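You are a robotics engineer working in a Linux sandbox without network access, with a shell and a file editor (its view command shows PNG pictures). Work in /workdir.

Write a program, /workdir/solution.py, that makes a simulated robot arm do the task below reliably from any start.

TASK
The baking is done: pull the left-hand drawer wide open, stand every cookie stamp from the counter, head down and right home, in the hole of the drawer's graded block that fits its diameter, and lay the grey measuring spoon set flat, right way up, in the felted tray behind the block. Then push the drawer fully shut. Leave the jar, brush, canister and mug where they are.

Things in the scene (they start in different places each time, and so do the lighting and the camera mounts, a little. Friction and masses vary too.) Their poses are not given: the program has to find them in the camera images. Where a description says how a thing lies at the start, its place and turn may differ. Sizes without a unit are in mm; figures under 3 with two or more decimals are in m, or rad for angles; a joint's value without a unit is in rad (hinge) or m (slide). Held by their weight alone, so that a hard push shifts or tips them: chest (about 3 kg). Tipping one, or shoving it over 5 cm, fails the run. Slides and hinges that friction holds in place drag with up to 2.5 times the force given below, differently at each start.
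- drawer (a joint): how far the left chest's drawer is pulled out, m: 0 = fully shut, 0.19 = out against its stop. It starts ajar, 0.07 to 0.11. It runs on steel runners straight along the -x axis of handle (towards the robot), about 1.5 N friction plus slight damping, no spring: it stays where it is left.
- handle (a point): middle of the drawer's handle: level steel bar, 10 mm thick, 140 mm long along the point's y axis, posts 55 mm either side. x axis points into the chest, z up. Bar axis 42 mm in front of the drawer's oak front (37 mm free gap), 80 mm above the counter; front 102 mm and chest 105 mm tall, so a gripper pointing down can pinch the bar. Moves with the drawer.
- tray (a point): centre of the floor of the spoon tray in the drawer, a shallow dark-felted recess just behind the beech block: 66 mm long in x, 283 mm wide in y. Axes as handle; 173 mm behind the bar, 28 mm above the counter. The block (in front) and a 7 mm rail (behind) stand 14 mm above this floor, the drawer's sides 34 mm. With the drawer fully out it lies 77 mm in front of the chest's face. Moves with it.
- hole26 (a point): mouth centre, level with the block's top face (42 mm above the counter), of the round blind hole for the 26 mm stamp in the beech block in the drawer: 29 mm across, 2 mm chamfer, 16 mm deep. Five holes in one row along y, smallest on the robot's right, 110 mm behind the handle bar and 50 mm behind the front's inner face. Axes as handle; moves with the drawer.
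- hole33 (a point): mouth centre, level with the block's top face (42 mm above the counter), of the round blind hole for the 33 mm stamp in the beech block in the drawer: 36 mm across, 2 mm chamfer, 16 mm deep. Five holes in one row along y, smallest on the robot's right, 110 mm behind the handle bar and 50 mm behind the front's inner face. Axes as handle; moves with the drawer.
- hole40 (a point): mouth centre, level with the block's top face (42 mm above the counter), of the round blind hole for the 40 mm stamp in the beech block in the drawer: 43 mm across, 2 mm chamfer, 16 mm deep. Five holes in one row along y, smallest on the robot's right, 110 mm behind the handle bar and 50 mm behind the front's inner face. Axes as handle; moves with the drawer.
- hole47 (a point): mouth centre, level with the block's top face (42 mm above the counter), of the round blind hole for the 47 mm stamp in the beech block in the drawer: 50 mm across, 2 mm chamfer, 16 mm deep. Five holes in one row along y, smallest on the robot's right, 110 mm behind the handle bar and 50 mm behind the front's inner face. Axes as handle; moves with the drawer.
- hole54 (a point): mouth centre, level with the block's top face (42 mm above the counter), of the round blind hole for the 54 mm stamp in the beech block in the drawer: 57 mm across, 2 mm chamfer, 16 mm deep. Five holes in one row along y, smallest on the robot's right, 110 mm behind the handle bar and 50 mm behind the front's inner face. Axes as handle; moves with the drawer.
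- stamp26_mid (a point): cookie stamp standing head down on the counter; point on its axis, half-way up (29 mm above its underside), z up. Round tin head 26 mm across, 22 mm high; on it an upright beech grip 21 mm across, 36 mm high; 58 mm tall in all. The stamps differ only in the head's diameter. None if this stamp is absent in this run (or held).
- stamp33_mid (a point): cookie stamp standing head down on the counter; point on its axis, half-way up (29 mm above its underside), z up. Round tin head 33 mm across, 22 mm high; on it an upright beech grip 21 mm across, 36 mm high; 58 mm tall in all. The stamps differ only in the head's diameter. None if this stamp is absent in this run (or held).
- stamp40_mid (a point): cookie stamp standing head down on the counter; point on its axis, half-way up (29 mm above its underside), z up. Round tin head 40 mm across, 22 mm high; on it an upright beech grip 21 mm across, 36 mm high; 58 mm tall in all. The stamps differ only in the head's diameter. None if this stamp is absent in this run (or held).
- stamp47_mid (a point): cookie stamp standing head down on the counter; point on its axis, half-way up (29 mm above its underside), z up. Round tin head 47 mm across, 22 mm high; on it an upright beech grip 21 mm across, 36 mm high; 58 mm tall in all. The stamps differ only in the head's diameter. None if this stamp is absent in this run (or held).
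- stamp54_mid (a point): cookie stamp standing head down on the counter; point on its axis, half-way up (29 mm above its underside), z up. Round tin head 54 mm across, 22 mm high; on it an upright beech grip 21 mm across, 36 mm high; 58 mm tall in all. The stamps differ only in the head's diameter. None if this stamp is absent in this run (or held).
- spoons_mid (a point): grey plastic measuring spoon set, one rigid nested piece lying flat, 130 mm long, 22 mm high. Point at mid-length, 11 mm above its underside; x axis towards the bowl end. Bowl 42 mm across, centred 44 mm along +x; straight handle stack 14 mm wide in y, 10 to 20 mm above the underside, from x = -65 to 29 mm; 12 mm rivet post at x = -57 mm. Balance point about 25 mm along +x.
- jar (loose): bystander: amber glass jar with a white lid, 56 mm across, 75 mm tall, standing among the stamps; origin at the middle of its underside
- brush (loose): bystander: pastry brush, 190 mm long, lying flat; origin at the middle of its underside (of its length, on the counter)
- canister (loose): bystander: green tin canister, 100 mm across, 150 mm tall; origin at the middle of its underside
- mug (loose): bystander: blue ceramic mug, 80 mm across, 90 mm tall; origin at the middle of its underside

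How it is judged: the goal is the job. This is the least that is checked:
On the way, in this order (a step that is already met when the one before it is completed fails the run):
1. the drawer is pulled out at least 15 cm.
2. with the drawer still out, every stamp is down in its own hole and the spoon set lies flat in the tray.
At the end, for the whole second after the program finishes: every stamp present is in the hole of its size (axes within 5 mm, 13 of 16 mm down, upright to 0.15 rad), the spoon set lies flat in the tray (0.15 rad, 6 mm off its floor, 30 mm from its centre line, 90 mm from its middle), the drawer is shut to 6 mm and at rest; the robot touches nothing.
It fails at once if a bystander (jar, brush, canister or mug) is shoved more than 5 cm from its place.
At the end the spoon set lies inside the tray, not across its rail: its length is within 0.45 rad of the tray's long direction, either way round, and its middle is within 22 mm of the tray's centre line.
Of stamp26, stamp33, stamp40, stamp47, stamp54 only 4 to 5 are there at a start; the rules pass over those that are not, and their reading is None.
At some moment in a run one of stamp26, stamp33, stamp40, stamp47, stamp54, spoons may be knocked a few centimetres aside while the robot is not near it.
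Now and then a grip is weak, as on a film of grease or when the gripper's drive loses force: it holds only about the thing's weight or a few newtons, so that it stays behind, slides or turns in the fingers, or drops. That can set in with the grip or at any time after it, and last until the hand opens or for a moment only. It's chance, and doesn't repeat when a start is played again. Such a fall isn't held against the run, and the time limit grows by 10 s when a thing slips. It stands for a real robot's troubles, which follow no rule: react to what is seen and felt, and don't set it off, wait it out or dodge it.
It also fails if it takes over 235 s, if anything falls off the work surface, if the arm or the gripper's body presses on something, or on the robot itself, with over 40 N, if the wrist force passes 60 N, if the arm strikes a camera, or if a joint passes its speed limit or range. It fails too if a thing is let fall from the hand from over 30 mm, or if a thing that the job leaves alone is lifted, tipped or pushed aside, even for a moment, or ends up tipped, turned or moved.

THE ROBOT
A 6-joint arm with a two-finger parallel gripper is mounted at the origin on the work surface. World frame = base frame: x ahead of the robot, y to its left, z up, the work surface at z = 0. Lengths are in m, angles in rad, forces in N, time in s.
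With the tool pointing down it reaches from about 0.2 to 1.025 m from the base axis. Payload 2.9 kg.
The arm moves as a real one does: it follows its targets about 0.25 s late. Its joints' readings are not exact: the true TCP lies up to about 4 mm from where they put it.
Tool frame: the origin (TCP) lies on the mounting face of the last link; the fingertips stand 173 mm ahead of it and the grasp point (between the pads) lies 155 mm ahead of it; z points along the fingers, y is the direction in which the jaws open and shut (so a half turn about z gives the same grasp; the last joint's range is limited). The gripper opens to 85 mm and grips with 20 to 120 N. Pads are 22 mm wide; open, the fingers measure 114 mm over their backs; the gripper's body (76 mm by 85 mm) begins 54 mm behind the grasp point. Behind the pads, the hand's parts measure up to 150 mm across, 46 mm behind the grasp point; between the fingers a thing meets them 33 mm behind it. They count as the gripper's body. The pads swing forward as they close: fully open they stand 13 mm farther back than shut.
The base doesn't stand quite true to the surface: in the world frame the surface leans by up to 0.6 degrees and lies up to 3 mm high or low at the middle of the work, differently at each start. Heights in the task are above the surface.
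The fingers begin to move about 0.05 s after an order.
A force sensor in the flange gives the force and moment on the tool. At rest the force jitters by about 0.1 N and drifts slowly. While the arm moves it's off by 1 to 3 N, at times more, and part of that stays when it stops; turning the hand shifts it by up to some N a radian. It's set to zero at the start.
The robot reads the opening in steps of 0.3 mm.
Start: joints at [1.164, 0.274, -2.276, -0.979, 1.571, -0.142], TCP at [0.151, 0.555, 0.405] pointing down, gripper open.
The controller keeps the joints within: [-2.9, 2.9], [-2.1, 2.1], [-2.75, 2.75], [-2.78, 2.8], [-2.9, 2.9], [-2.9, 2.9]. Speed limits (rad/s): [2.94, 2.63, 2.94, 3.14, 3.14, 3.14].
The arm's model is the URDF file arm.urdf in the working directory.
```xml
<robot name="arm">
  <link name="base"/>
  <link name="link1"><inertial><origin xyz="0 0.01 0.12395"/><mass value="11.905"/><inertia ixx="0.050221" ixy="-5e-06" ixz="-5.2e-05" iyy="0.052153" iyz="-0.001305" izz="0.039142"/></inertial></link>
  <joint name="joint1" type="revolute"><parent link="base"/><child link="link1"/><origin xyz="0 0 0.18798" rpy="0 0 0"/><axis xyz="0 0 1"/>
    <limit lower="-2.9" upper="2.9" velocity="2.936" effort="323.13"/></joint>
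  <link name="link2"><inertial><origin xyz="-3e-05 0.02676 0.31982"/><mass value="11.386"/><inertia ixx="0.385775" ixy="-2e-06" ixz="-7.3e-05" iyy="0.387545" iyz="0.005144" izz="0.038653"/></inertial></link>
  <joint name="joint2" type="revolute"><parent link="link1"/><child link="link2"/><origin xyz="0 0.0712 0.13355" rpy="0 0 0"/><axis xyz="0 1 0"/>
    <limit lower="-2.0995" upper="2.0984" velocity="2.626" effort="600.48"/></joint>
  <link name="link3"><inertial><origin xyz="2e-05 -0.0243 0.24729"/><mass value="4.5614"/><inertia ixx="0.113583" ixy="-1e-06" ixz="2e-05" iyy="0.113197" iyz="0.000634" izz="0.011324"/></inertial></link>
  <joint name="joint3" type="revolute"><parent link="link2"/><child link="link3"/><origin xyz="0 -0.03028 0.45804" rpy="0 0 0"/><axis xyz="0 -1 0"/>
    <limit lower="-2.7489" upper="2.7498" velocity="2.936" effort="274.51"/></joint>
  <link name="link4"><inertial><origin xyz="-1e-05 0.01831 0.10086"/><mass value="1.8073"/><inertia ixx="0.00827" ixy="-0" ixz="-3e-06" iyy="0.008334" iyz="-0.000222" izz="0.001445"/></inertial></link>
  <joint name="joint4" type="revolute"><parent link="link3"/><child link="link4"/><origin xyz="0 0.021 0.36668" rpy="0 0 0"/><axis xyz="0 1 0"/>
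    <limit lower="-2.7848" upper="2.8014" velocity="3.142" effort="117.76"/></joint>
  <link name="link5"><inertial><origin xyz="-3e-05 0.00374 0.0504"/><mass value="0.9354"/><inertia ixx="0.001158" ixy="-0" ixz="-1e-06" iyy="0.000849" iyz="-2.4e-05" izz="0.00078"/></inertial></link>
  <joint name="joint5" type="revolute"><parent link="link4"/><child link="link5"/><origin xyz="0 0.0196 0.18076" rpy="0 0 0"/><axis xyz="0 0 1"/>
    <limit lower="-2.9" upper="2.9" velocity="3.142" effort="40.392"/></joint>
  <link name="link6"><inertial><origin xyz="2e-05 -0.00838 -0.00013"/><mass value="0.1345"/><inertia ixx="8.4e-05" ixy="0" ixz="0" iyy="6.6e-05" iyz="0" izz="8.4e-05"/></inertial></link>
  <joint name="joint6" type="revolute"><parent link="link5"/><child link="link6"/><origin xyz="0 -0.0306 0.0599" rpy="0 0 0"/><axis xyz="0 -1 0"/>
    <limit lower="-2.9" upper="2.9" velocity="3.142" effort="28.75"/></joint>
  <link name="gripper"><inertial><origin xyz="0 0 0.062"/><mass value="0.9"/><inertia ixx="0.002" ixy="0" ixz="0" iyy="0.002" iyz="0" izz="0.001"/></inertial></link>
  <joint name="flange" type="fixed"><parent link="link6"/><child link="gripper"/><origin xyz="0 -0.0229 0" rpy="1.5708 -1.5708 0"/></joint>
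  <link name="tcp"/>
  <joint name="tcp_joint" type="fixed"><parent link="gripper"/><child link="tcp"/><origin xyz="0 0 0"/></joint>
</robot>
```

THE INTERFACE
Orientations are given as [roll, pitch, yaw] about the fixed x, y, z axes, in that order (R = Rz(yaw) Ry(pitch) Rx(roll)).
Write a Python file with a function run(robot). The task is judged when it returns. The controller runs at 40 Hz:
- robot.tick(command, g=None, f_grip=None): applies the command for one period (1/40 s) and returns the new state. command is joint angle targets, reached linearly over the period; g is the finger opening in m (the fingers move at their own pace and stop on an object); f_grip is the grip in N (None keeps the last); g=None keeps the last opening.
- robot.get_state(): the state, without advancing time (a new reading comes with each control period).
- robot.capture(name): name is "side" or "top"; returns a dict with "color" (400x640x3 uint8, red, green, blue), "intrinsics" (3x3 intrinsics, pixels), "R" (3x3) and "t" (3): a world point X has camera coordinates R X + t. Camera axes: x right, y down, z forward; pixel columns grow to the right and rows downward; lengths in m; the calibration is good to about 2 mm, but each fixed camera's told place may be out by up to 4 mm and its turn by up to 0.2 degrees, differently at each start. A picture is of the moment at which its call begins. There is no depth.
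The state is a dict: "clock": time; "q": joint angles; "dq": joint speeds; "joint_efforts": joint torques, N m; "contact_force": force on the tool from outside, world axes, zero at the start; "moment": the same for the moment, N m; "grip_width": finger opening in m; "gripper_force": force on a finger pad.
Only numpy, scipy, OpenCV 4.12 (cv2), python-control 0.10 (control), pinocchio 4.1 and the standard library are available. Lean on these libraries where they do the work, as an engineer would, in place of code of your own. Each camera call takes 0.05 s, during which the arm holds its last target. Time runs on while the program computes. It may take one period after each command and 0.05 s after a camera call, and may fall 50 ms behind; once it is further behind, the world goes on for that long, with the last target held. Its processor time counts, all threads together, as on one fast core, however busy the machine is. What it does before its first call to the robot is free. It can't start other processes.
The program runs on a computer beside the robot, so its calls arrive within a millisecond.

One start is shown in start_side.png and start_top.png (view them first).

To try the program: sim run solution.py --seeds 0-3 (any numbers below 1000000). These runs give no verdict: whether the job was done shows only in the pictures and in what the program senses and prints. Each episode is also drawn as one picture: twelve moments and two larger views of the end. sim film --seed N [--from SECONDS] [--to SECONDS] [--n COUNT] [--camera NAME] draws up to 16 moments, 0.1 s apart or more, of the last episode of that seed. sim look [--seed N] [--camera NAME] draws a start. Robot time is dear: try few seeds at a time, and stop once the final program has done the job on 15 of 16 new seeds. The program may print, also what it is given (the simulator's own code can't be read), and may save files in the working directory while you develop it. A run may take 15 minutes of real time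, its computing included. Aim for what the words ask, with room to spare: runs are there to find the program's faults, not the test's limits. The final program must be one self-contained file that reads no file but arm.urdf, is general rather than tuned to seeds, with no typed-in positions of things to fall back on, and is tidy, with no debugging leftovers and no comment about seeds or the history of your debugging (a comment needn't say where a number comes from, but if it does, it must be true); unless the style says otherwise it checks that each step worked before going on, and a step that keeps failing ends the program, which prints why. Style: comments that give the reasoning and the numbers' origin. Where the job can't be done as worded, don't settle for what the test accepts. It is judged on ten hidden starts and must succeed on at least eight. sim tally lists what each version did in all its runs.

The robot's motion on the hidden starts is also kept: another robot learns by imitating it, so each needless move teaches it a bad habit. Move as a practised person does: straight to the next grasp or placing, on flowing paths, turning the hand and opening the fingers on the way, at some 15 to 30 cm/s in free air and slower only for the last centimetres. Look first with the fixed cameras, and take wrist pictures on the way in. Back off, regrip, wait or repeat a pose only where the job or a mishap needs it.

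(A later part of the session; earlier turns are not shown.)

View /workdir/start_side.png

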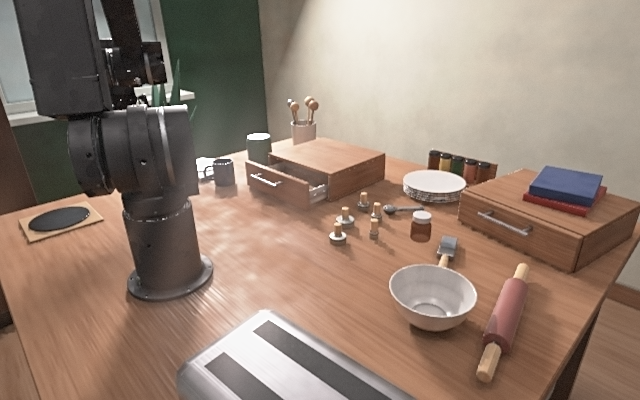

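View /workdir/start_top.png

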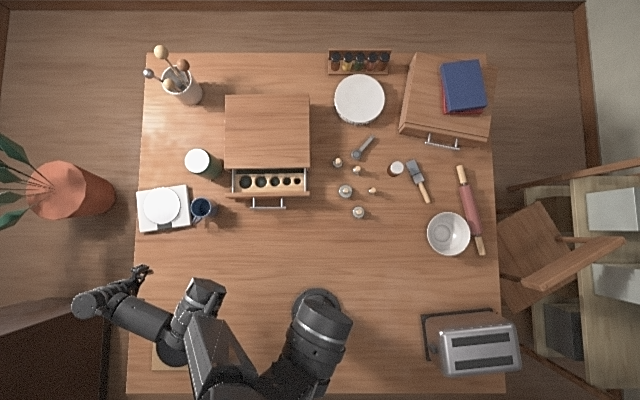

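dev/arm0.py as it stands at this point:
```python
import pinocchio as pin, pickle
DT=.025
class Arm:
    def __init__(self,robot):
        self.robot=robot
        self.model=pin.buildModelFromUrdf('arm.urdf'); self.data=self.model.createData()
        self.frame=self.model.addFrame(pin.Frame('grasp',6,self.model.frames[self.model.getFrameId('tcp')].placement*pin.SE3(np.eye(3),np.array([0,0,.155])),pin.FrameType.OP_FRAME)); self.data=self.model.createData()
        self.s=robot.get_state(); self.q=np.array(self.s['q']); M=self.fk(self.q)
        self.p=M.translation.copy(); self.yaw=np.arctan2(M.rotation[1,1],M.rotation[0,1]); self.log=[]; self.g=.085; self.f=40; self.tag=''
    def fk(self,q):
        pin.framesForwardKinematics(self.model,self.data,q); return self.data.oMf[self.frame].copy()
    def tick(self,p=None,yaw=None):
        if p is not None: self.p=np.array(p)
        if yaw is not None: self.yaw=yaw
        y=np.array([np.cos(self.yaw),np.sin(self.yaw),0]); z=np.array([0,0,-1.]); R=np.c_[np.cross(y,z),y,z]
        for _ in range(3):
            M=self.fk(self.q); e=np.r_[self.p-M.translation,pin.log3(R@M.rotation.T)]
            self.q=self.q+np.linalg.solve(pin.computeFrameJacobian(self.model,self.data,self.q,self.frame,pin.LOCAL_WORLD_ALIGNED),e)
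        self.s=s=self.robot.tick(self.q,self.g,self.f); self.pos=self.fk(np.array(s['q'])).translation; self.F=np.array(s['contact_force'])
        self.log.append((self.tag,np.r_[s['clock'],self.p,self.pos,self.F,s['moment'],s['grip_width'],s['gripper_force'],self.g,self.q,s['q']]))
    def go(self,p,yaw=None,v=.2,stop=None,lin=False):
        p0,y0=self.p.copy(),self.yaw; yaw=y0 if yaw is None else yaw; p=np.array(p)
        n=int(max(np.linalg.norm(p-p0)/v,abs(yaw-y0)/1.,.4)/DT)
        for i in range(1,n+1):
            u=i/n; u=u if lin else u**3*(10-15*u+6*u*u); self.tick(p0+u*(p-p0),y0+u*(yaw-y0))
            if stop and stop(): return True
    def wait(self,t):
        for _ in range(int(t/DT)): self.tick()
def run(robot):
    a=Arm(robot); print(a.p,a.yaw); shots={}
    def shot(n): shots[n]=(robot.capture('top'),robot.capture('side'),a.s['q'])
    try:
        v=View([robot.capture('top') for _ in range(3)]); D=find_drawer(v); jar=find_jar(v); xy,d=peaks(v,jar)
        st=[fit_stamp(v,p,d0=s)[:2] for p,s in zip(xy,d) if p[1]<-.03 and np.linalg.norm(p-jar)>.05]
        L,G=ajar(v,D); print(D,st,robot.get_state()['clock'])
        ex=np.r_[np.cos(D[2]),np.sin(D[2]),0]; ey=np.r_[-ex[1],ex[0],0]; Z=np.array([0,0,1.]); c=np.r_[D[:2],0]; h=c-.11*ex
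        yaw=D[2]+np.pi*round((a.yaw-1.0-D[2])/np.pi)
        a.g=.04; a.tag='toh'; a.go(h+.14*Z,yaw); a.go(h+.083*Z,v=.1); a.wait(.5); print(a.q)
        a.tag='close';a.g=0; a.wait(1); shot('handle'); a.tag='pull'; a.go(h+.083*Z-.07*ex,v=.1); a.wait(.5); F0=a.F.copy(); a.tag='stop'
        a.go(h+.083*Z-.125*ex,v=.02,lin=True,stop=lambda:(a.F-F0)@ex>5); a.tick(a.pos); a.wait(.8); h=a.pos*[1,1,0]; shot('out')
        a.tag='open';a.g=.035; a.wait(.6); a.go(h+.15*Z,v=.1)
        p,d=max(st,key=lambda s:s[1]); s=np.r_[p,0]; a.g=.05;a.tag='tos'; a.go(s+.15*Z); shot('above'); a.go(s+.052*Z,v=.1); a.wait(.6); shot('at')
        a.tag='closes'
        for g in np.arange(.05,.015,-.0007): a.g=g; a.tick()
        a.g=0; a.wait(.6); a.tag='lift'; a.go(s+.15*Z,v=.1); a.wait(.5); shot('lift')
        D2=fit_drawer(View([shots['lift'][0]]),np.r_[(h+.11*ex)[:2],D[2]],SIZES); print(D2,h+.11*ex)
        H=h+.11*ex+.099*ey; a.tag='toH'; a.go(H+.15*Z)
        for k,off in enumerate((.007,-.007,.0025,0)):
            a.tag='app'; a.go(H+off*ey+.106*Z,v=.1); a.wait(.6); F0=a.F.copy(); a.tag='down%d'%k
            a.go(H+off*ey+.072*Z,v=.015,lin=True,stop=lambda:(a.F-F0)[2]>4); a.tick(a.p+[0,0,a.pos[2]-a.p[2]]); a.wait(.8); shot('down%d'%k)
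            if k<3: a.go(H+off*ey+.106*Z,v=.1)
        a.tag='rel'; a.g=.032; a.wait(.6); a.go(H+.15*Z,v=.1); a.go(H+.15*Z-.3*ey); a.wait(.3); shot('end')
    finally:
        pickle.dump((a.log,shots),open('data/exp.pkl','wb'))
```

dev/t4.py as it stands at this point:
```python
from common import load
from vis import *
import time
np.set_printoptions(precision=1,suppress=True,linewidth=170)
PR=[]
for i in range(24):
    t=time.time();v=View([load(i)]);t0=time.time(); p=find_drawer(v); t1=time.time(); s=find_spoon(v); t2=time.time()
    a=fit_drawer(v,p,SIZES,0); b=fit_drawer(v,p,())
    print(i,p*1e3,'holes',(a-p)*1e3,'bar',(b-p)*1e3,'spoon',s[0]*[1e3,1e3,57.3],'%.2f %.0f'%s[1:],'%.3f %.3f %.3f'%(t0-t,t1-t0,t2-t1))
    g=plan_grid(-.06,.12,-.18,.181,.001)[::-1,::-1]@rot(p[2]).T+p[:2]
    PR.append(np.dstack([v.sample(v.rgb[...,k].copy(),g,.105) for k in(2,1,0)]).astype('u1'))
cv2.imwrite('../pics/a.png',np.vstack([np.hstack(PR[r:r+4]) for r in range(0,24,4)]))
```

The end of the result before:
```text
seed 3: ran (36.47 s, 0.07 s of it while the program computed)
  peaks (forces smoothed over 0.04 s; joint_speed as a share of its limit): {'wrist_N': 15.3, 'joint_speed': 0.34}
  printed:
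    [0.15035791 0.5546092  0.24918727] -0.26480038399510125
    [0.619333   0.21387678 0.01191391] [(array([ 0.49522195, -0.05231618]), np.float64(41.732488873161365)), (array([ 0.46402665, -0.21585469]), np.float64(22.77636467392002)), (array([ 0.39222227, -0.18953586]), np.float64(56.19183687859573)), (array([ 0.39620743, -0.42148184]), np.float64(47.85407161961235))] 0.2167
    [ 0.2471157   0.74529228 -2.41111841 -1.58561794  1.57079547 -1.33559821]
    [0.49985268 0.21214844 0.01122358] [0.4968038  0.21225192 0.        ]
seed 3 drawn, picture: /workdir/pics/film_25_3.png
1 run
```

```bash
cd /workdir; cat > dev/p.py <<'E'
import pickle,numpy as np,cv2
import matplotlib; matplotlib.use('Agg'); import matplotlib.pyplot as plt
log,shots=pickle.load(open('data/exp.pkl','rb')); tag=np.array([l[0] for l in log]); X=np.array([l[1] for l in log]); t=X[:,0]
f,a=plt.subplots(5,1,figsize=(20,14),sharex=True)
a[0].plot(t,X[:,1:4],'--');a[0].plot(t,X[:,4:7]);a[1].plot(t,X[:,7:10]);a[2].plot(t,X[:,10:13]);a[3].plot(t,X[:,[13,15]]);a[4].plot(t,X[:,14])
for x in a:x.grid()
for i in np.nonzero(tag[1:]!=tag[:-1])[0]: a[0].text(t[i],.3,tag[i+1],rotation=90)
plt.tight_layout();plt.savefig('pics/a.png',dpi=90)
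np.set_printoptions(precision=2,suppress=True,linewidth=190)
for n in('stop','closes','down0','down2'):
    print(n); Y=X[tag==n]; Y=Y[-48:-14] if n!='closes' else Y[18:60]
    print(np.c_[Y[:,0],Y[:,1:7]*1e3,Y[:,7:10],Y[:,10:13]*100,Y[:,13]*1e3,Y[:,14]])
T=[]
for n in('handle','out','above','lift','down3','end'):
    T.append(np.hstack([cv2.resize(shots[n][0]['color'][110:280,200:440,::-1],None,fx=2,fy=2),cv2.resize(shots[n][1]['color'][110:280,200:440,::-1],None,fx=2,fy=2)]))
cv2.imwrite('pics/b.png',np.vstack([np.hstack(T[i:i+2]) for i in(0,2,4)]))
E
python3 dev/p.py
```

View /workdir/pics/a.png

View /workdir/pics/b.png

View /workdir/pics/film_25_3.png

```text
stop
[[   8.44  391.41  211.16   83.    396.24  211.24   83.02    3.5     0.23  -14.04    1.58  -57.32   -4.22    8.19   38.91]
 [   8.47  390.91  211.16   83.    395.75  211.22   83.01    4.08   -0.13  -14.08   -1.77  -71.96   -3.26    8.19   38.91]
 [   8.49  390.4   211.15   83.    395.23  211.22   83.01    3.75   -0.13  -14.56   -0.32  -67.5    -3.86    8.19   38.91]
 [   8.52  389.9   211.14   83.    394.7   211.21   82.99    4.26    0.06  -14.12    0.66  -68.4    -2.6     8.19   38.9 ]
 [   8.54  389.4   211.14   83.    394.2   211.21   82.99    3.91   -0.16  -14.37   -1.24  -70.16   -3.15    8.19   38.91]
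 [   8.57  388.89  211.13   83.    393.69  211.19   83.      4.05    0.15  -14.56    0.12  -67.9    -2.43    8.19   38.9 ]
 [   8.59  388.39  211.13   83.    393.17  211.18   82.99    4.11    0.18  -14.31   -1.25  -70.06   -3.83    8.19   38.9 ]
 [   8.62  387.88  211.12   83.    392.66  211.18   82.99    3.6     0.38  -14.43   -1.6   -67.88   -3.58    8.19   38.9 ]
 [   8.64  387.38  211.11   83.    392.15  211.17   82.99    3.51    0.39  -14.2    -1.4   -68.97   -2.43    8.19   38.9 ]
 [   8.67  386.87  211.11   83.    391.65  211.17   82.99    3.78    0.16  -13.87    0.5   -68.35   -1.47    8.19   38.9 ]
 [   8.69  386.37  211.1    83.    391.14  211.16   82.99    3.88    0.43  -14.09   -1.81  -67.87   -1.39    8.19   38.9 ]
 [   8.72  385.86  211.1    83.    390.64  211.15   82.98    3.44    0.28  -14.51   -0.43  -68.89   -1.94    8.19   38.9 ]
 [   8.74  385.36  211.09   83.    390.14  211.17   82.99    3.79    0.55  -14.37   -0.98  -67.05   -2.04    8.19   38.9 ]
 [   8.77  384.85  211.08   83.    389.63  211.15   82.99    3.55    0.52  -14.27   -0.97  -67.31   -0.5     8.19   38.9 ]
 [   8.79  384.35  211.08   83.    389.12  211.14   82.98    3.81    0.38  -14.17   -0.49  -65.48   -2.06    8.19   38.9 ]
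 [   8.82  389.12  211.14   82.98  388.63  211.14   82.99    3.89    0.18  -14.54   -0.35  -64.94   -1.26    8.19   38.9 ]
 [   8.84  389.12  211.14   82.98  388.13  211.12   82.98    3.33    0.41  -14.22    0.22  -67.41   -0.69    8.19   38.91]
 [   8.87  389.12  211.14   82.98  387.62  211.1    82.91    3.1     0.06  -14.21    1.49  -64.52   -4.13    8.19   38.92]
 [   8.89  389.12  211.14   82.98  387.16  211.03   82.73    3.25    0.18  -14.13    0.42  -56.05   -3.      8.19   38.92]
 [   8.92  389.12  211.14   82.98  386.94  210.99   82.62    4.81    0.19   -3.25    2.75  -91.89   -3.25    8.19   40.08]
 [   8.94  389.12  211.14   82.98  386.94  210.99   82.62    4.8     0.6    -6.66    4.15  -88.45   -3.79    8.19   39.68]
 [   8.97  389.12  211.14   82.98  386.95  210.99   82.63    4.54    0.33   -6.21    7.2   -83.69   -4.02    8.19   39.74]
 [   8.99  389.12  211.14   82.98  386.94  211.     82.62    4.56    0.66   -6.12    4.75  -85.1    -3.65    8.19   39.74]
 [   9.02  389.12  211.14   82.98  386.94  211.     82.63    4.53    0.28   -6.19    2.57  -86.     -3.39    8.19   39.74]
 [   9.04  389.12  211.14   82.98  386.94  211.     82.63    4.43    0.48   -5.95    3.86  -84.88   -1.57    8.19   39.74]
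 [   9.07  389.12  211.14   82.98  386.94  210.99   82.62    4.56    0.69   -6.2     4.13  -84.22   -3.69    8.19   39.74]
 [   9.09  389.12  211.14   82.98  386.95  210.99   82.63    4.35    0.36   -6.08    4.    -84.72   -3.27    8.19   39.74]
 [   9.12  389.12  211.14   82.98  386.94  210.99   82.63    4.65    0.32   -6.26    5.51  -84.29   -3.67    8.19   39.74]
 [   9.14  389.12  211.14   82.98  386.94  210.99   82.62    4.41    0.27   -6.29    5.17  -84.33   -2.52    8.19   39.74]
 [   9.17  389.12  211.14   82.98  386.94  210.99   82.63    4.58    0.49   -6.12    5.01  -85.43   -3.37    8.19   39.74]
 [   9.19  389.12  211.14   82.98  386.94  211.     82.62    4.52    0.26   -6.07    3.8   -84.93   -3.41    8.19   39.74]
 [   9.22  389.12  211.14   82.98  386.93  210.99   82.61    5.12    0.9    -2.45   10.12  -99.12   -2.22    8.19   40.04]
 [   9.24  389.12  211.14   82.98  386.91  210.97   82.56    6.79    0.96    1.62   15.39 -130.25   -3.08    8.19   40.53]
 [   9.27  389.12  211.14   82.98  386.9   210.98   82.55    6.61    0.61    2.16    7.99 -127.87   -2.83    8.19   40.52]]
closes
[[  15.17  392.22 -189.54   52.    392.17 -189.67   52.03   -0.68    0.3    -0.1     0.37    1.53    2.21   39.06    0.  ]
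 [  15.19  392.22 -189.54   52.    392.16 -189.67   52.03   -0.42    0.14   -0.2     0.54    0.09   -0.67   38.12    0.  ]
 [  15.22  392.22 -189.54   52.    392.18 -189.68   52.03   -0.69   -0.02   -0.14   -0.26    2.57   -0.9    37.49    0.  ]
 [  15.24  392.22 -189.54   52.    392.17 -189.66   52.02   -0.86    0.16    0.06    0.21    2.11    0.64   36.85    0.  ]
 [  15.27  392.22 -189.54   52.    392.17 -189.66   52.03   -0.71    0.     -0.04    1.94    1.44    0.24   36.23    0.  ]
 [  15.29  392.22 -189.54   52.    392.17 -189.67   52.02   -0.55    0.03    0.13   -0.85    1.62    1.15   35.59    0.  ]
 [  15.32  392.22 -189.54   52.    392.16 -189.66   52.01   -0.68    0.15   -0.28    0.89    1.71    0.3    34.65    0.  ]
 [  15.34  392.22 -189.54   52.    392.16 -189.66   52.02   -0.69    0.03    0.15    0.16    0.38    1.49   34.02    0.  ]
 [  15.37  392.22 -189.54   52.    392.16 -189.66   52.01   -0.62   -0.06    0.07    0.22    1.02   -0.     33.39    0.  ]
 [  15.39  392.22 -189.54   52.    392.18 -189.67   52.02   -0.62    0.15   -0.04   -0.38    0.51    0.23   32.76    0.  ]
 [  15.42  392.22 -189.54   52.    392.17 -189.67   52.01   -0.56    0.18   -0.06    0.9     1.8     2.38   31.82    0.  ]
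 [  15.44  392.22 -189.54   52.    392.16 -189.66   52.01   -0.82   -0.17   -0.34   -0.02    1.23   -0.02   31.19    0.  ]
 [  15.47  392.22 -189.54   52.    392.16 -189.66   52.01   -0.61    0.33   -0.11    0.44    1.15   -0.16   30.56    0.  ]
 [  15.49  392.22 -189.54   52.    392.16 -189.66   52.     -0.88   -0.05   -0.39    1.31    1.77    1.01   29.93    0.  ]
 [  15.52  392.22 -189.54   52.    392.16 -189.65   52.     -0.59    0.1    -0.05   -0.13    0.75    1.07   29.3     0.  ]
 [  15.54  392.22 -189.54   52.    392.16 -189.66   52.     -0.5    -0.04   -0.11    0.7     2.01    0.64   28.35    0.  ]
 [  15.57  392.22 -189.54   52.    392.16 -189.66   52.     -0.67    0.08    0.      1.21    1.13   -0.76   27.72    0.  ]
 [  15.59  392.22 -189.54   52.    392.16 -189.67   52.01   -0.74   -0.21   -0.13    0.29    0.49    0.89   27.09    0.  ]
 [  15.62  392.22 -189.54   52.    392.15 -189.66   52.     -0.65    0.08    0.03   -0.23    2.02    0.41   26.46    0.  ]
 [  15.64  392.22 -189.54   52.    392.16 -189.66   52.     -0.54    0.23   -0.08    0.48    2.07    0.93   25.52    0.  ]
 [  15.67  392.22 -189.54   52.    392.16 -189.66   52.     -0.59    0.06    0.1     0.34    4.98   -0.23   24.89    0.12]
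 [  15.69  392.22 -189.54   52.    392.17 -189.66   52.     -0.56    0.1    -0.08   -0.21   -0.08    1.3    24.26    0.  ]
 [  15.72  392.22 -189.54   52.    392.17 -189.66   52.01   -0.59   -0.16   -0.25   -0.29    0.78    1.25   23.62    0.  ]
 [  15.74  392.22 -189.54   52.    392.15 -189.66   51.99   -0.32    0.21   -0.36   -0.25    0.65    0.16   23.      0.  ]
 [  15.77  392.22 -189.54   52.    392.16 -189.67   52.     -0.4     0.18   -0.15    0.53    1.27   -0.01   22.05    0.  ]
 [  15.79  392.22 -189.54   52.    392.16 -189.67   52.     -0.54    0.21   -0.11   -0.12    0.66   -0.37   21.42    0.  ]
 [  15.82  392.22 -189.54   52.    392.16 -189.66   52.     -0.96    0.42    1.23    5.35    4.91   -0.87   20.79    3.16]
 [  15.84  392.22 -189.54   52.    392.18 -189.67   52.03   -1.67    0.82    6.7    16.66   21.52    1.23   20.16   14.62]
 [  15.87  392.22 -189.54   52.    392.23 -189.71   52.09   -1.55    0.77    4.8    13.4    18.61    0.78   19.85   26.19]
 [  15.89  392.22 -189.54   52.    392.28 -189.74   52.17   -1.19    0.32    3.74   11.07   15.86    0.75   19.53   38.41]
 [  15.92  392.22 -189.54   52.    392.28 -189.75   52.17   -1.3     0.5     3.21   10.99   14.34    0.65   19.21   38.92]
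 [  15.94  392.22 -189.54   52.    392.28 -189.75   52.17   -1.29    0.48    3.05    9.27   13.94    0.65   19.21   38.92]
 [  15.97  392.22 -189.54   52.    392.29 -189.75   52.18   -1.59    0.48    3.18   10.57   13.38    0.81   19.21   38.93]
 [  15.99  392.22 -189.54   52.    392.27 -189.75   52.18   -1.4     0.56    3.1     9.98   14.75    1.36   19.21   38.93]
 [  16.02  392.22 -189.54   52.    392.28 -189.75   52.17   -1.44    0.41    3.31   10.09   13.22   -0.63   19.21   38.93]
 [  16.04  392.22 -189.54   52.    392.29 -189.75   52.18   -1.45    0.4     3.5    10.15   13.51    0.4    19.21   38.93]
 [  16.07  392.22 -189.54   52.    392.29 -189.76   52.18   -1.41    0.66    3.24   11.25   13.59    0.98   19.21   38.93]
 [  16.09  392.22 -189.54   52.    392.28 -189.75   52.18   -1.42    0.53    3.24    9.98   13.67   -0.17   19.21   38.93]
 [  16.12  392.22 -189.54   52.    392.28 -189.75   52.18   -1.37    0.53    3.41   10.41   14.51   -0.6    19.21   38.93]
 [  16.14  392.22 -189.54   52.    392.28 -189.75   52.17   -1.55    0.42    3.42    9.11   14.05    0.68   19.21   38.93]
 [  16.17  392.22 -189.54   52.    392.28 -189.76   52.18   -1.2     0.62    3.34   10.51   13.87    1.36   19.21   38.93]
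 [  16.19  392.22 -189.54   52.    392.28 -189.74   52.17   -1.32    0.53    3.36   10.45   13.75    0.63   19.21   38.93]]
down0
[[ 22.37 495.54 318.24  99.76 495.9  318.4   99.35  -1.32  -0.8    8.35 -11.93  22.95   1.78  19.21  40.05]
 [ 22.39 495.54 318.24  99.76 495.98 318.43  99.1   -1.66  -0.9    8.37 -10.96  26.12   3.46  19.21  40.06]
 [ 22.42 495.54 318.24  99.76 495.98 318.43  98.86  -1.73  -0.92   8.33  -5.9   28.74   2.88  19.21  40.03]
 [ 22.44 495.54 318.24  99.76 495.95 318.41  98.68  -1.42  -0.46   6.76   0.09  24.15   1.84  19.21  39.96]
 [ 22.47 495.54 318.24  99.76 495.94 318.43  98.68  -1.64  -0.58   7.64  -1.04  26.56   2.41  19.21  39.96]
 [ 22.49 495.54 318.24  99.76 495.96 318.42  98.69  -1.64  -1.11   9.01  -9.96  25.94   0.25  19.21  40.12]
 [ 22.52 495.54 318.24  99.76 495.95 318.43  98.68  -1.36  -0.86   8.03  -6.75  25.07   1.37  19.21  40.04]
 [ 22.54 495.54 318.24  99.76 495.93 318.43  98.67  -1.57  -0.65   8.27  -5.46  25.01   1.75  19.21  40.03]
 [ 22.57 495.54 318.24  99.76 495.95 318.43  98.67  -1.52  -0.82   8.59  -8.22  23.85   1.39  19.21  40.06]
 [ 22.59 495.54 318.24  99.76 495.95 318.43  98.68  -1.36  -0.85   8.48  -6.29  23.82   3.05  19.21  40.04]
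 [ 22.62 495.54 318.24  99.76 495.94 318.42  98.68  -1.28  -0.76   8.34  -5.12  24.47   1.56  19.21  40.06]
 [ 22.64 495.54 318.24  99.76 495.94 318.43  98.68  -1.24  -0.92   8.15  -4.78  26.1    2.21  19.21  40.05]
 [ 22.67 495.54 318.24  99.76 495.94 318.42  98.68  -1.38  -0.71   8.53  -5.39  24.01   2.21  19.21  40.06]
 [ 22.69 495.54 318.24  99.76 495.94 318.44  98.69  -1.51  -0.86   8.38  -6.69  24.93   1.56  19.21  40.03]
 [ 22.72 495.54 318.24  99.76 495.95 318.42  98.68  -1.38  -0.75   8.32  -6.94  24.14   0.7   19.21  40.05]
 [ 22.74 495.54 318.24  99.76 495.95 318.42  98.67  -1.16  -0.89   8.5   -6.62  24.59   2.31  19.21  40.06]
 [ 22.77 495.54 318.24  99.76 495.94 318.44  98.67  -1.37  -0.88   8.2   -7.43  25.76   1.76  19.21  40.06]
 [ 22.79 495.54 318.24  99.76 495.95 318.42  98.68  -1.47  -0.79   8.52  -7.68  23.38   0.57  19.21  40.06]
 [ 22.82 495.54 318.24  99.76 495.94 318.43  98.67  -1.48  -0.86   8.14  -6.85  24.04   2.93  19.21  40.06]
 [ 22.84 495.54 318.24  99.76 495.96 318.42  98.67  -1.22  -0.83   8.14  -6.2   22.99   2.14  19.21  40.06]
 [ 22.87 495.54 318.24  99.76 495.93 318.43  98.68  -1.52  -0.78   8.08  -5.19  23.65   1.52  19.21  40.06]
 [ 22.89 495.54 318.24  99.76 495.94 318.43  98.67  -1.52  -0.63   8.37  -5.98  23.43   1.42  19.21  40.05]
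 [ 22.92 495.54 318.24  99.76 495.94 318.42  98.67  -1.43  -0.8    8.37  -5.3   23.35   1.9   19.21  40.05]
 [ 22.94 495.54 318.24  99.76 495.95 318.43  98.69  -1.43  -0.72   8.58  -7.29  22.98   1.97  19.21  40.06]
 [ 22.97 495.54 318.24  99.76 495.96 318.42  98.69  -1.36  -0.99   8.32  -6.84  23.88   2.05  19.21  40.06]
 [ 22.99 495.54 318.24  99.76 495.95 318.43  98.68  -1.52  -0.74   8.33  -6.42  23.87   0.68  19.21  40.05]
 [ 23.02 495.54 318.24  99.76 495.95 318.43  98.68  -1.22  -0.97   8.2   -6.23  23.23   2.26  19.21  40.04]
 [ 23.04 495.54 318.24  99.76 495.95 318.43  98.68  -1.52  -0.67   8.11  -7.45  23.54   1.34  19.21  40.05]
 [ 23.07 495.54 318.24  99.76 495.95 318.42  98.68  -1.31  -0.75   8.31  -6.47  24.45   2.81  19.21  40.05]
 [ 23.09 495.54 318.24  99.76 495.95 318.42  98.67  -1.31  -0.99   8.37  -6.07  23.17   0.81  19.21  40.05]
 [ 23.12 495.54 318.24  99.76 495.95 318.42  98.68  -1.17  -0.64   7.89  -5.09  23.94   1.77  19.21  40.05]
 [ 23.14 495.54 318.24  99.76 495.96 318.43  98.69  -1.46  -0.78   8.41  -5.42  22.99   0.69  19.21  40.05]
 [ 23.27 495.54 318.24  99.77 495.94 318.43  98.68  -1.37  -0.83   8.3   -5.94  23.12   1.13  19.21  40.05]
 [ 23.29 495.54 318.24  99.86 495.95 318.43  98.69  -1.54  -0.69   8.32  -5.27  23.1    1.44  19.21  40.04]]
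down2
[[ 28.37 495.59 313.74  99.72 495.94 313.91  98.94  -1.68  -0.72   8.41  -7.63  27.1    2.12  19.21  40.03]
 [ 28.39 495.59 313.74  99.72 495.98 313.93  98.57  -1.33  -1.12   8.9   -5.77  27.91   1.87  19.21  40.08]
 [ 28.42 495.59 313.74  99.72 495.92 313.91  98.23  -0.98  -0.3    7.59  -0.37  25.62   3.01  19.21  40.05]
 [ 28.44 495.59 313.74  99.72 495.9  313.9   98.09  -1.08  -0.08   5.88  10.05  24.95   1.83  19.21  39.93]
 [ 28.47 495.59 313.74  99.72 495.93 313.91  98.11  -1.63  -0.76   8.9   -5.54  32.25   2.86  19.21  40.09]
 [ 28.49 495.59 313.74  99.72 495.92 313.9   98.11  -1.32  -0.96   9.08  -7.41  28.77   2.22  19.21  40.16]
 [ 28.52 495.59 313.74  99.72 495.9  313.91  98.1   -1.39  -0.44   7.93   1.31  27.1    1.8   19.21  40.04]
 [ 28.54 495.59 313.74  99.72 495.93 313.9   98.11  -1.11  -0.85   8.49  -4.72  29.41   2.12  19.21  40.05]
 [ 28.57 495.59 313.74  99.72 495.92 313.9   98.1   -1.3   -0.66   8.42  -4.73  25.9    1.85  19.21  40.09]
 [ 28.59 495.59 313.74  99.72 495.91 313.91  98.1   -1.53  -0.53   8.28  -2.    28.53   2.09  19.21  40.06]
 [ 28.62 495.59 313.74  99.72 495.93 313.9   98.1   -1.5   -0.6    8.4   -2.55  27.75   1.89  19.21  40.07]
 [ 28.64 495.59 313.74  99.72 495.92 313.9   98.1   -1.42  -0.87   8.61  -2.95  26.34   0.84  19.21  40.09]
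 [ 28.67 495.59 313.74  99.72 495.92 313.91  98.11  -1.47  -0.77   8.45  -1.97  27.06   2.17  19.21  40.07]
 [ 28.69 495.59 313.74  99.72 495.92 313.9   98.09  -1.48  -0.72   8.64  -2.84  25.85   2.52  19.21  40.07]
 [ 28.72 495.59 313.74  99.72 495.92 313.91  98.1   -1.42  -0.67   8.25  -2.83  24.94   1.79  19.21  40.07]
 [ 28.74 495.59 313.74  99.72 495.91 313.9   98.1   -1.54  -0.83   8.37  -2.42  26.51   1.86  19.21  40.07]
 [ 28.77 495.59 313.74  99.72 495.91 313.91  98.1   -1.39  -0.8    8.59  -3.78  26.12   1.26  19.21  40.07]
 [ 28.79 495.59 313.74  99.72 495.93 313.9   98.11  -1.5   -0.82   8.33  -2.42  26.02   1.35  19.21  40.07]
 [ 28.82 495.59 313.74  99.72 495.91 313.9   98.1   -1.42  -0.5    8.39  -3.53  24.71   2.22  19.21  40.07]
 [ 28.84 495.59 313.74  99.72 495.93 313.89  98.1   -1.24  -0.61   8.46  -2.77  24.83   2.07  19.21  40.07]
 [ 28.87 495.59 313.74  99.72 495.93 313.9   98.11  -1.42  -0.58   8.4   -3.13  25.73   1.65  19.21  40.07]
 [ 28.89 495.59 313.74  99.72 495.92 313.91  98.11  -1.28  -0.6    8.56  -2.74  25.13   2.02  19.21  40.07]
 [ 28.92 495.59 313.74  99.72 495.93 313.9   98.11  -1.57  -1.     8.29  -2.7   25.99   1.21  19.21  40.07]
 [ 28.94 495.59 313.74  99.72 495.92 313.9   98.1   -1.06  -0.85   8.11  -3.22  27.5    1.07  19.21  40.07]
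 [ 28.97 495.59 313.74  99.72 495.92 313.9   98.1   -1.36  -0.81   8.38  -2.93  26.19   1.14  19.21  40.07]
 [ 28.99 495.59 313.74  99.72 495.92 313.89  98.09  -1.44  -0.52   8.49  -4.25  26.16   0.92  19.21  40.07]
 [ 29.02 495.59 313.74  99.72 495.92 313.91  98.11  -1.36  -0.56   8.38  -2.88  26.33   2.08  19.21  40.07]
 [ 29.04 495.59 313.74  99.72 495.92 313.91  98.11  -1.4   -0.59   8.68  -2.46  26.21   1.49  19.21  40.07]
 [ 29.07 495.59 313.74  99.72 495.93 313.89  98.1   -1.37  -0.82   8.6   -3.02  25.28   2.12  19.21  40.07]
 [ 29.09 495.59 313.74  99.72 495.93 313.9   98.1   -1.29  -0.88   8.61  -3.    25.13   1.83  19.21  40.07]
 [ 29.12 495.59 313.74  99.72 495.94 313.91  98.12  -1.09  -0.68   8.28  -3.64  26.85   2.11  19.21  40.07]
 [ 29.14 495.59 313.74  99.72 495.92 313.91  98.1   -1.14  -0.82   8.59  -3.23  25.18   1.82  19.21  40.07]
 [ 29.27 495.59 313.74  99.74 495.93 313.9   98.1   -1.33  -0.78   8.47  -3.43  25.44   3.7   19.21  40.07]
 [ 29.29 495.59 313.74  99.82 495.93 313.91  98.1   -1.5   -0.72   8.11  -2.48  26.59   2.71  19.21  40.07]]
```

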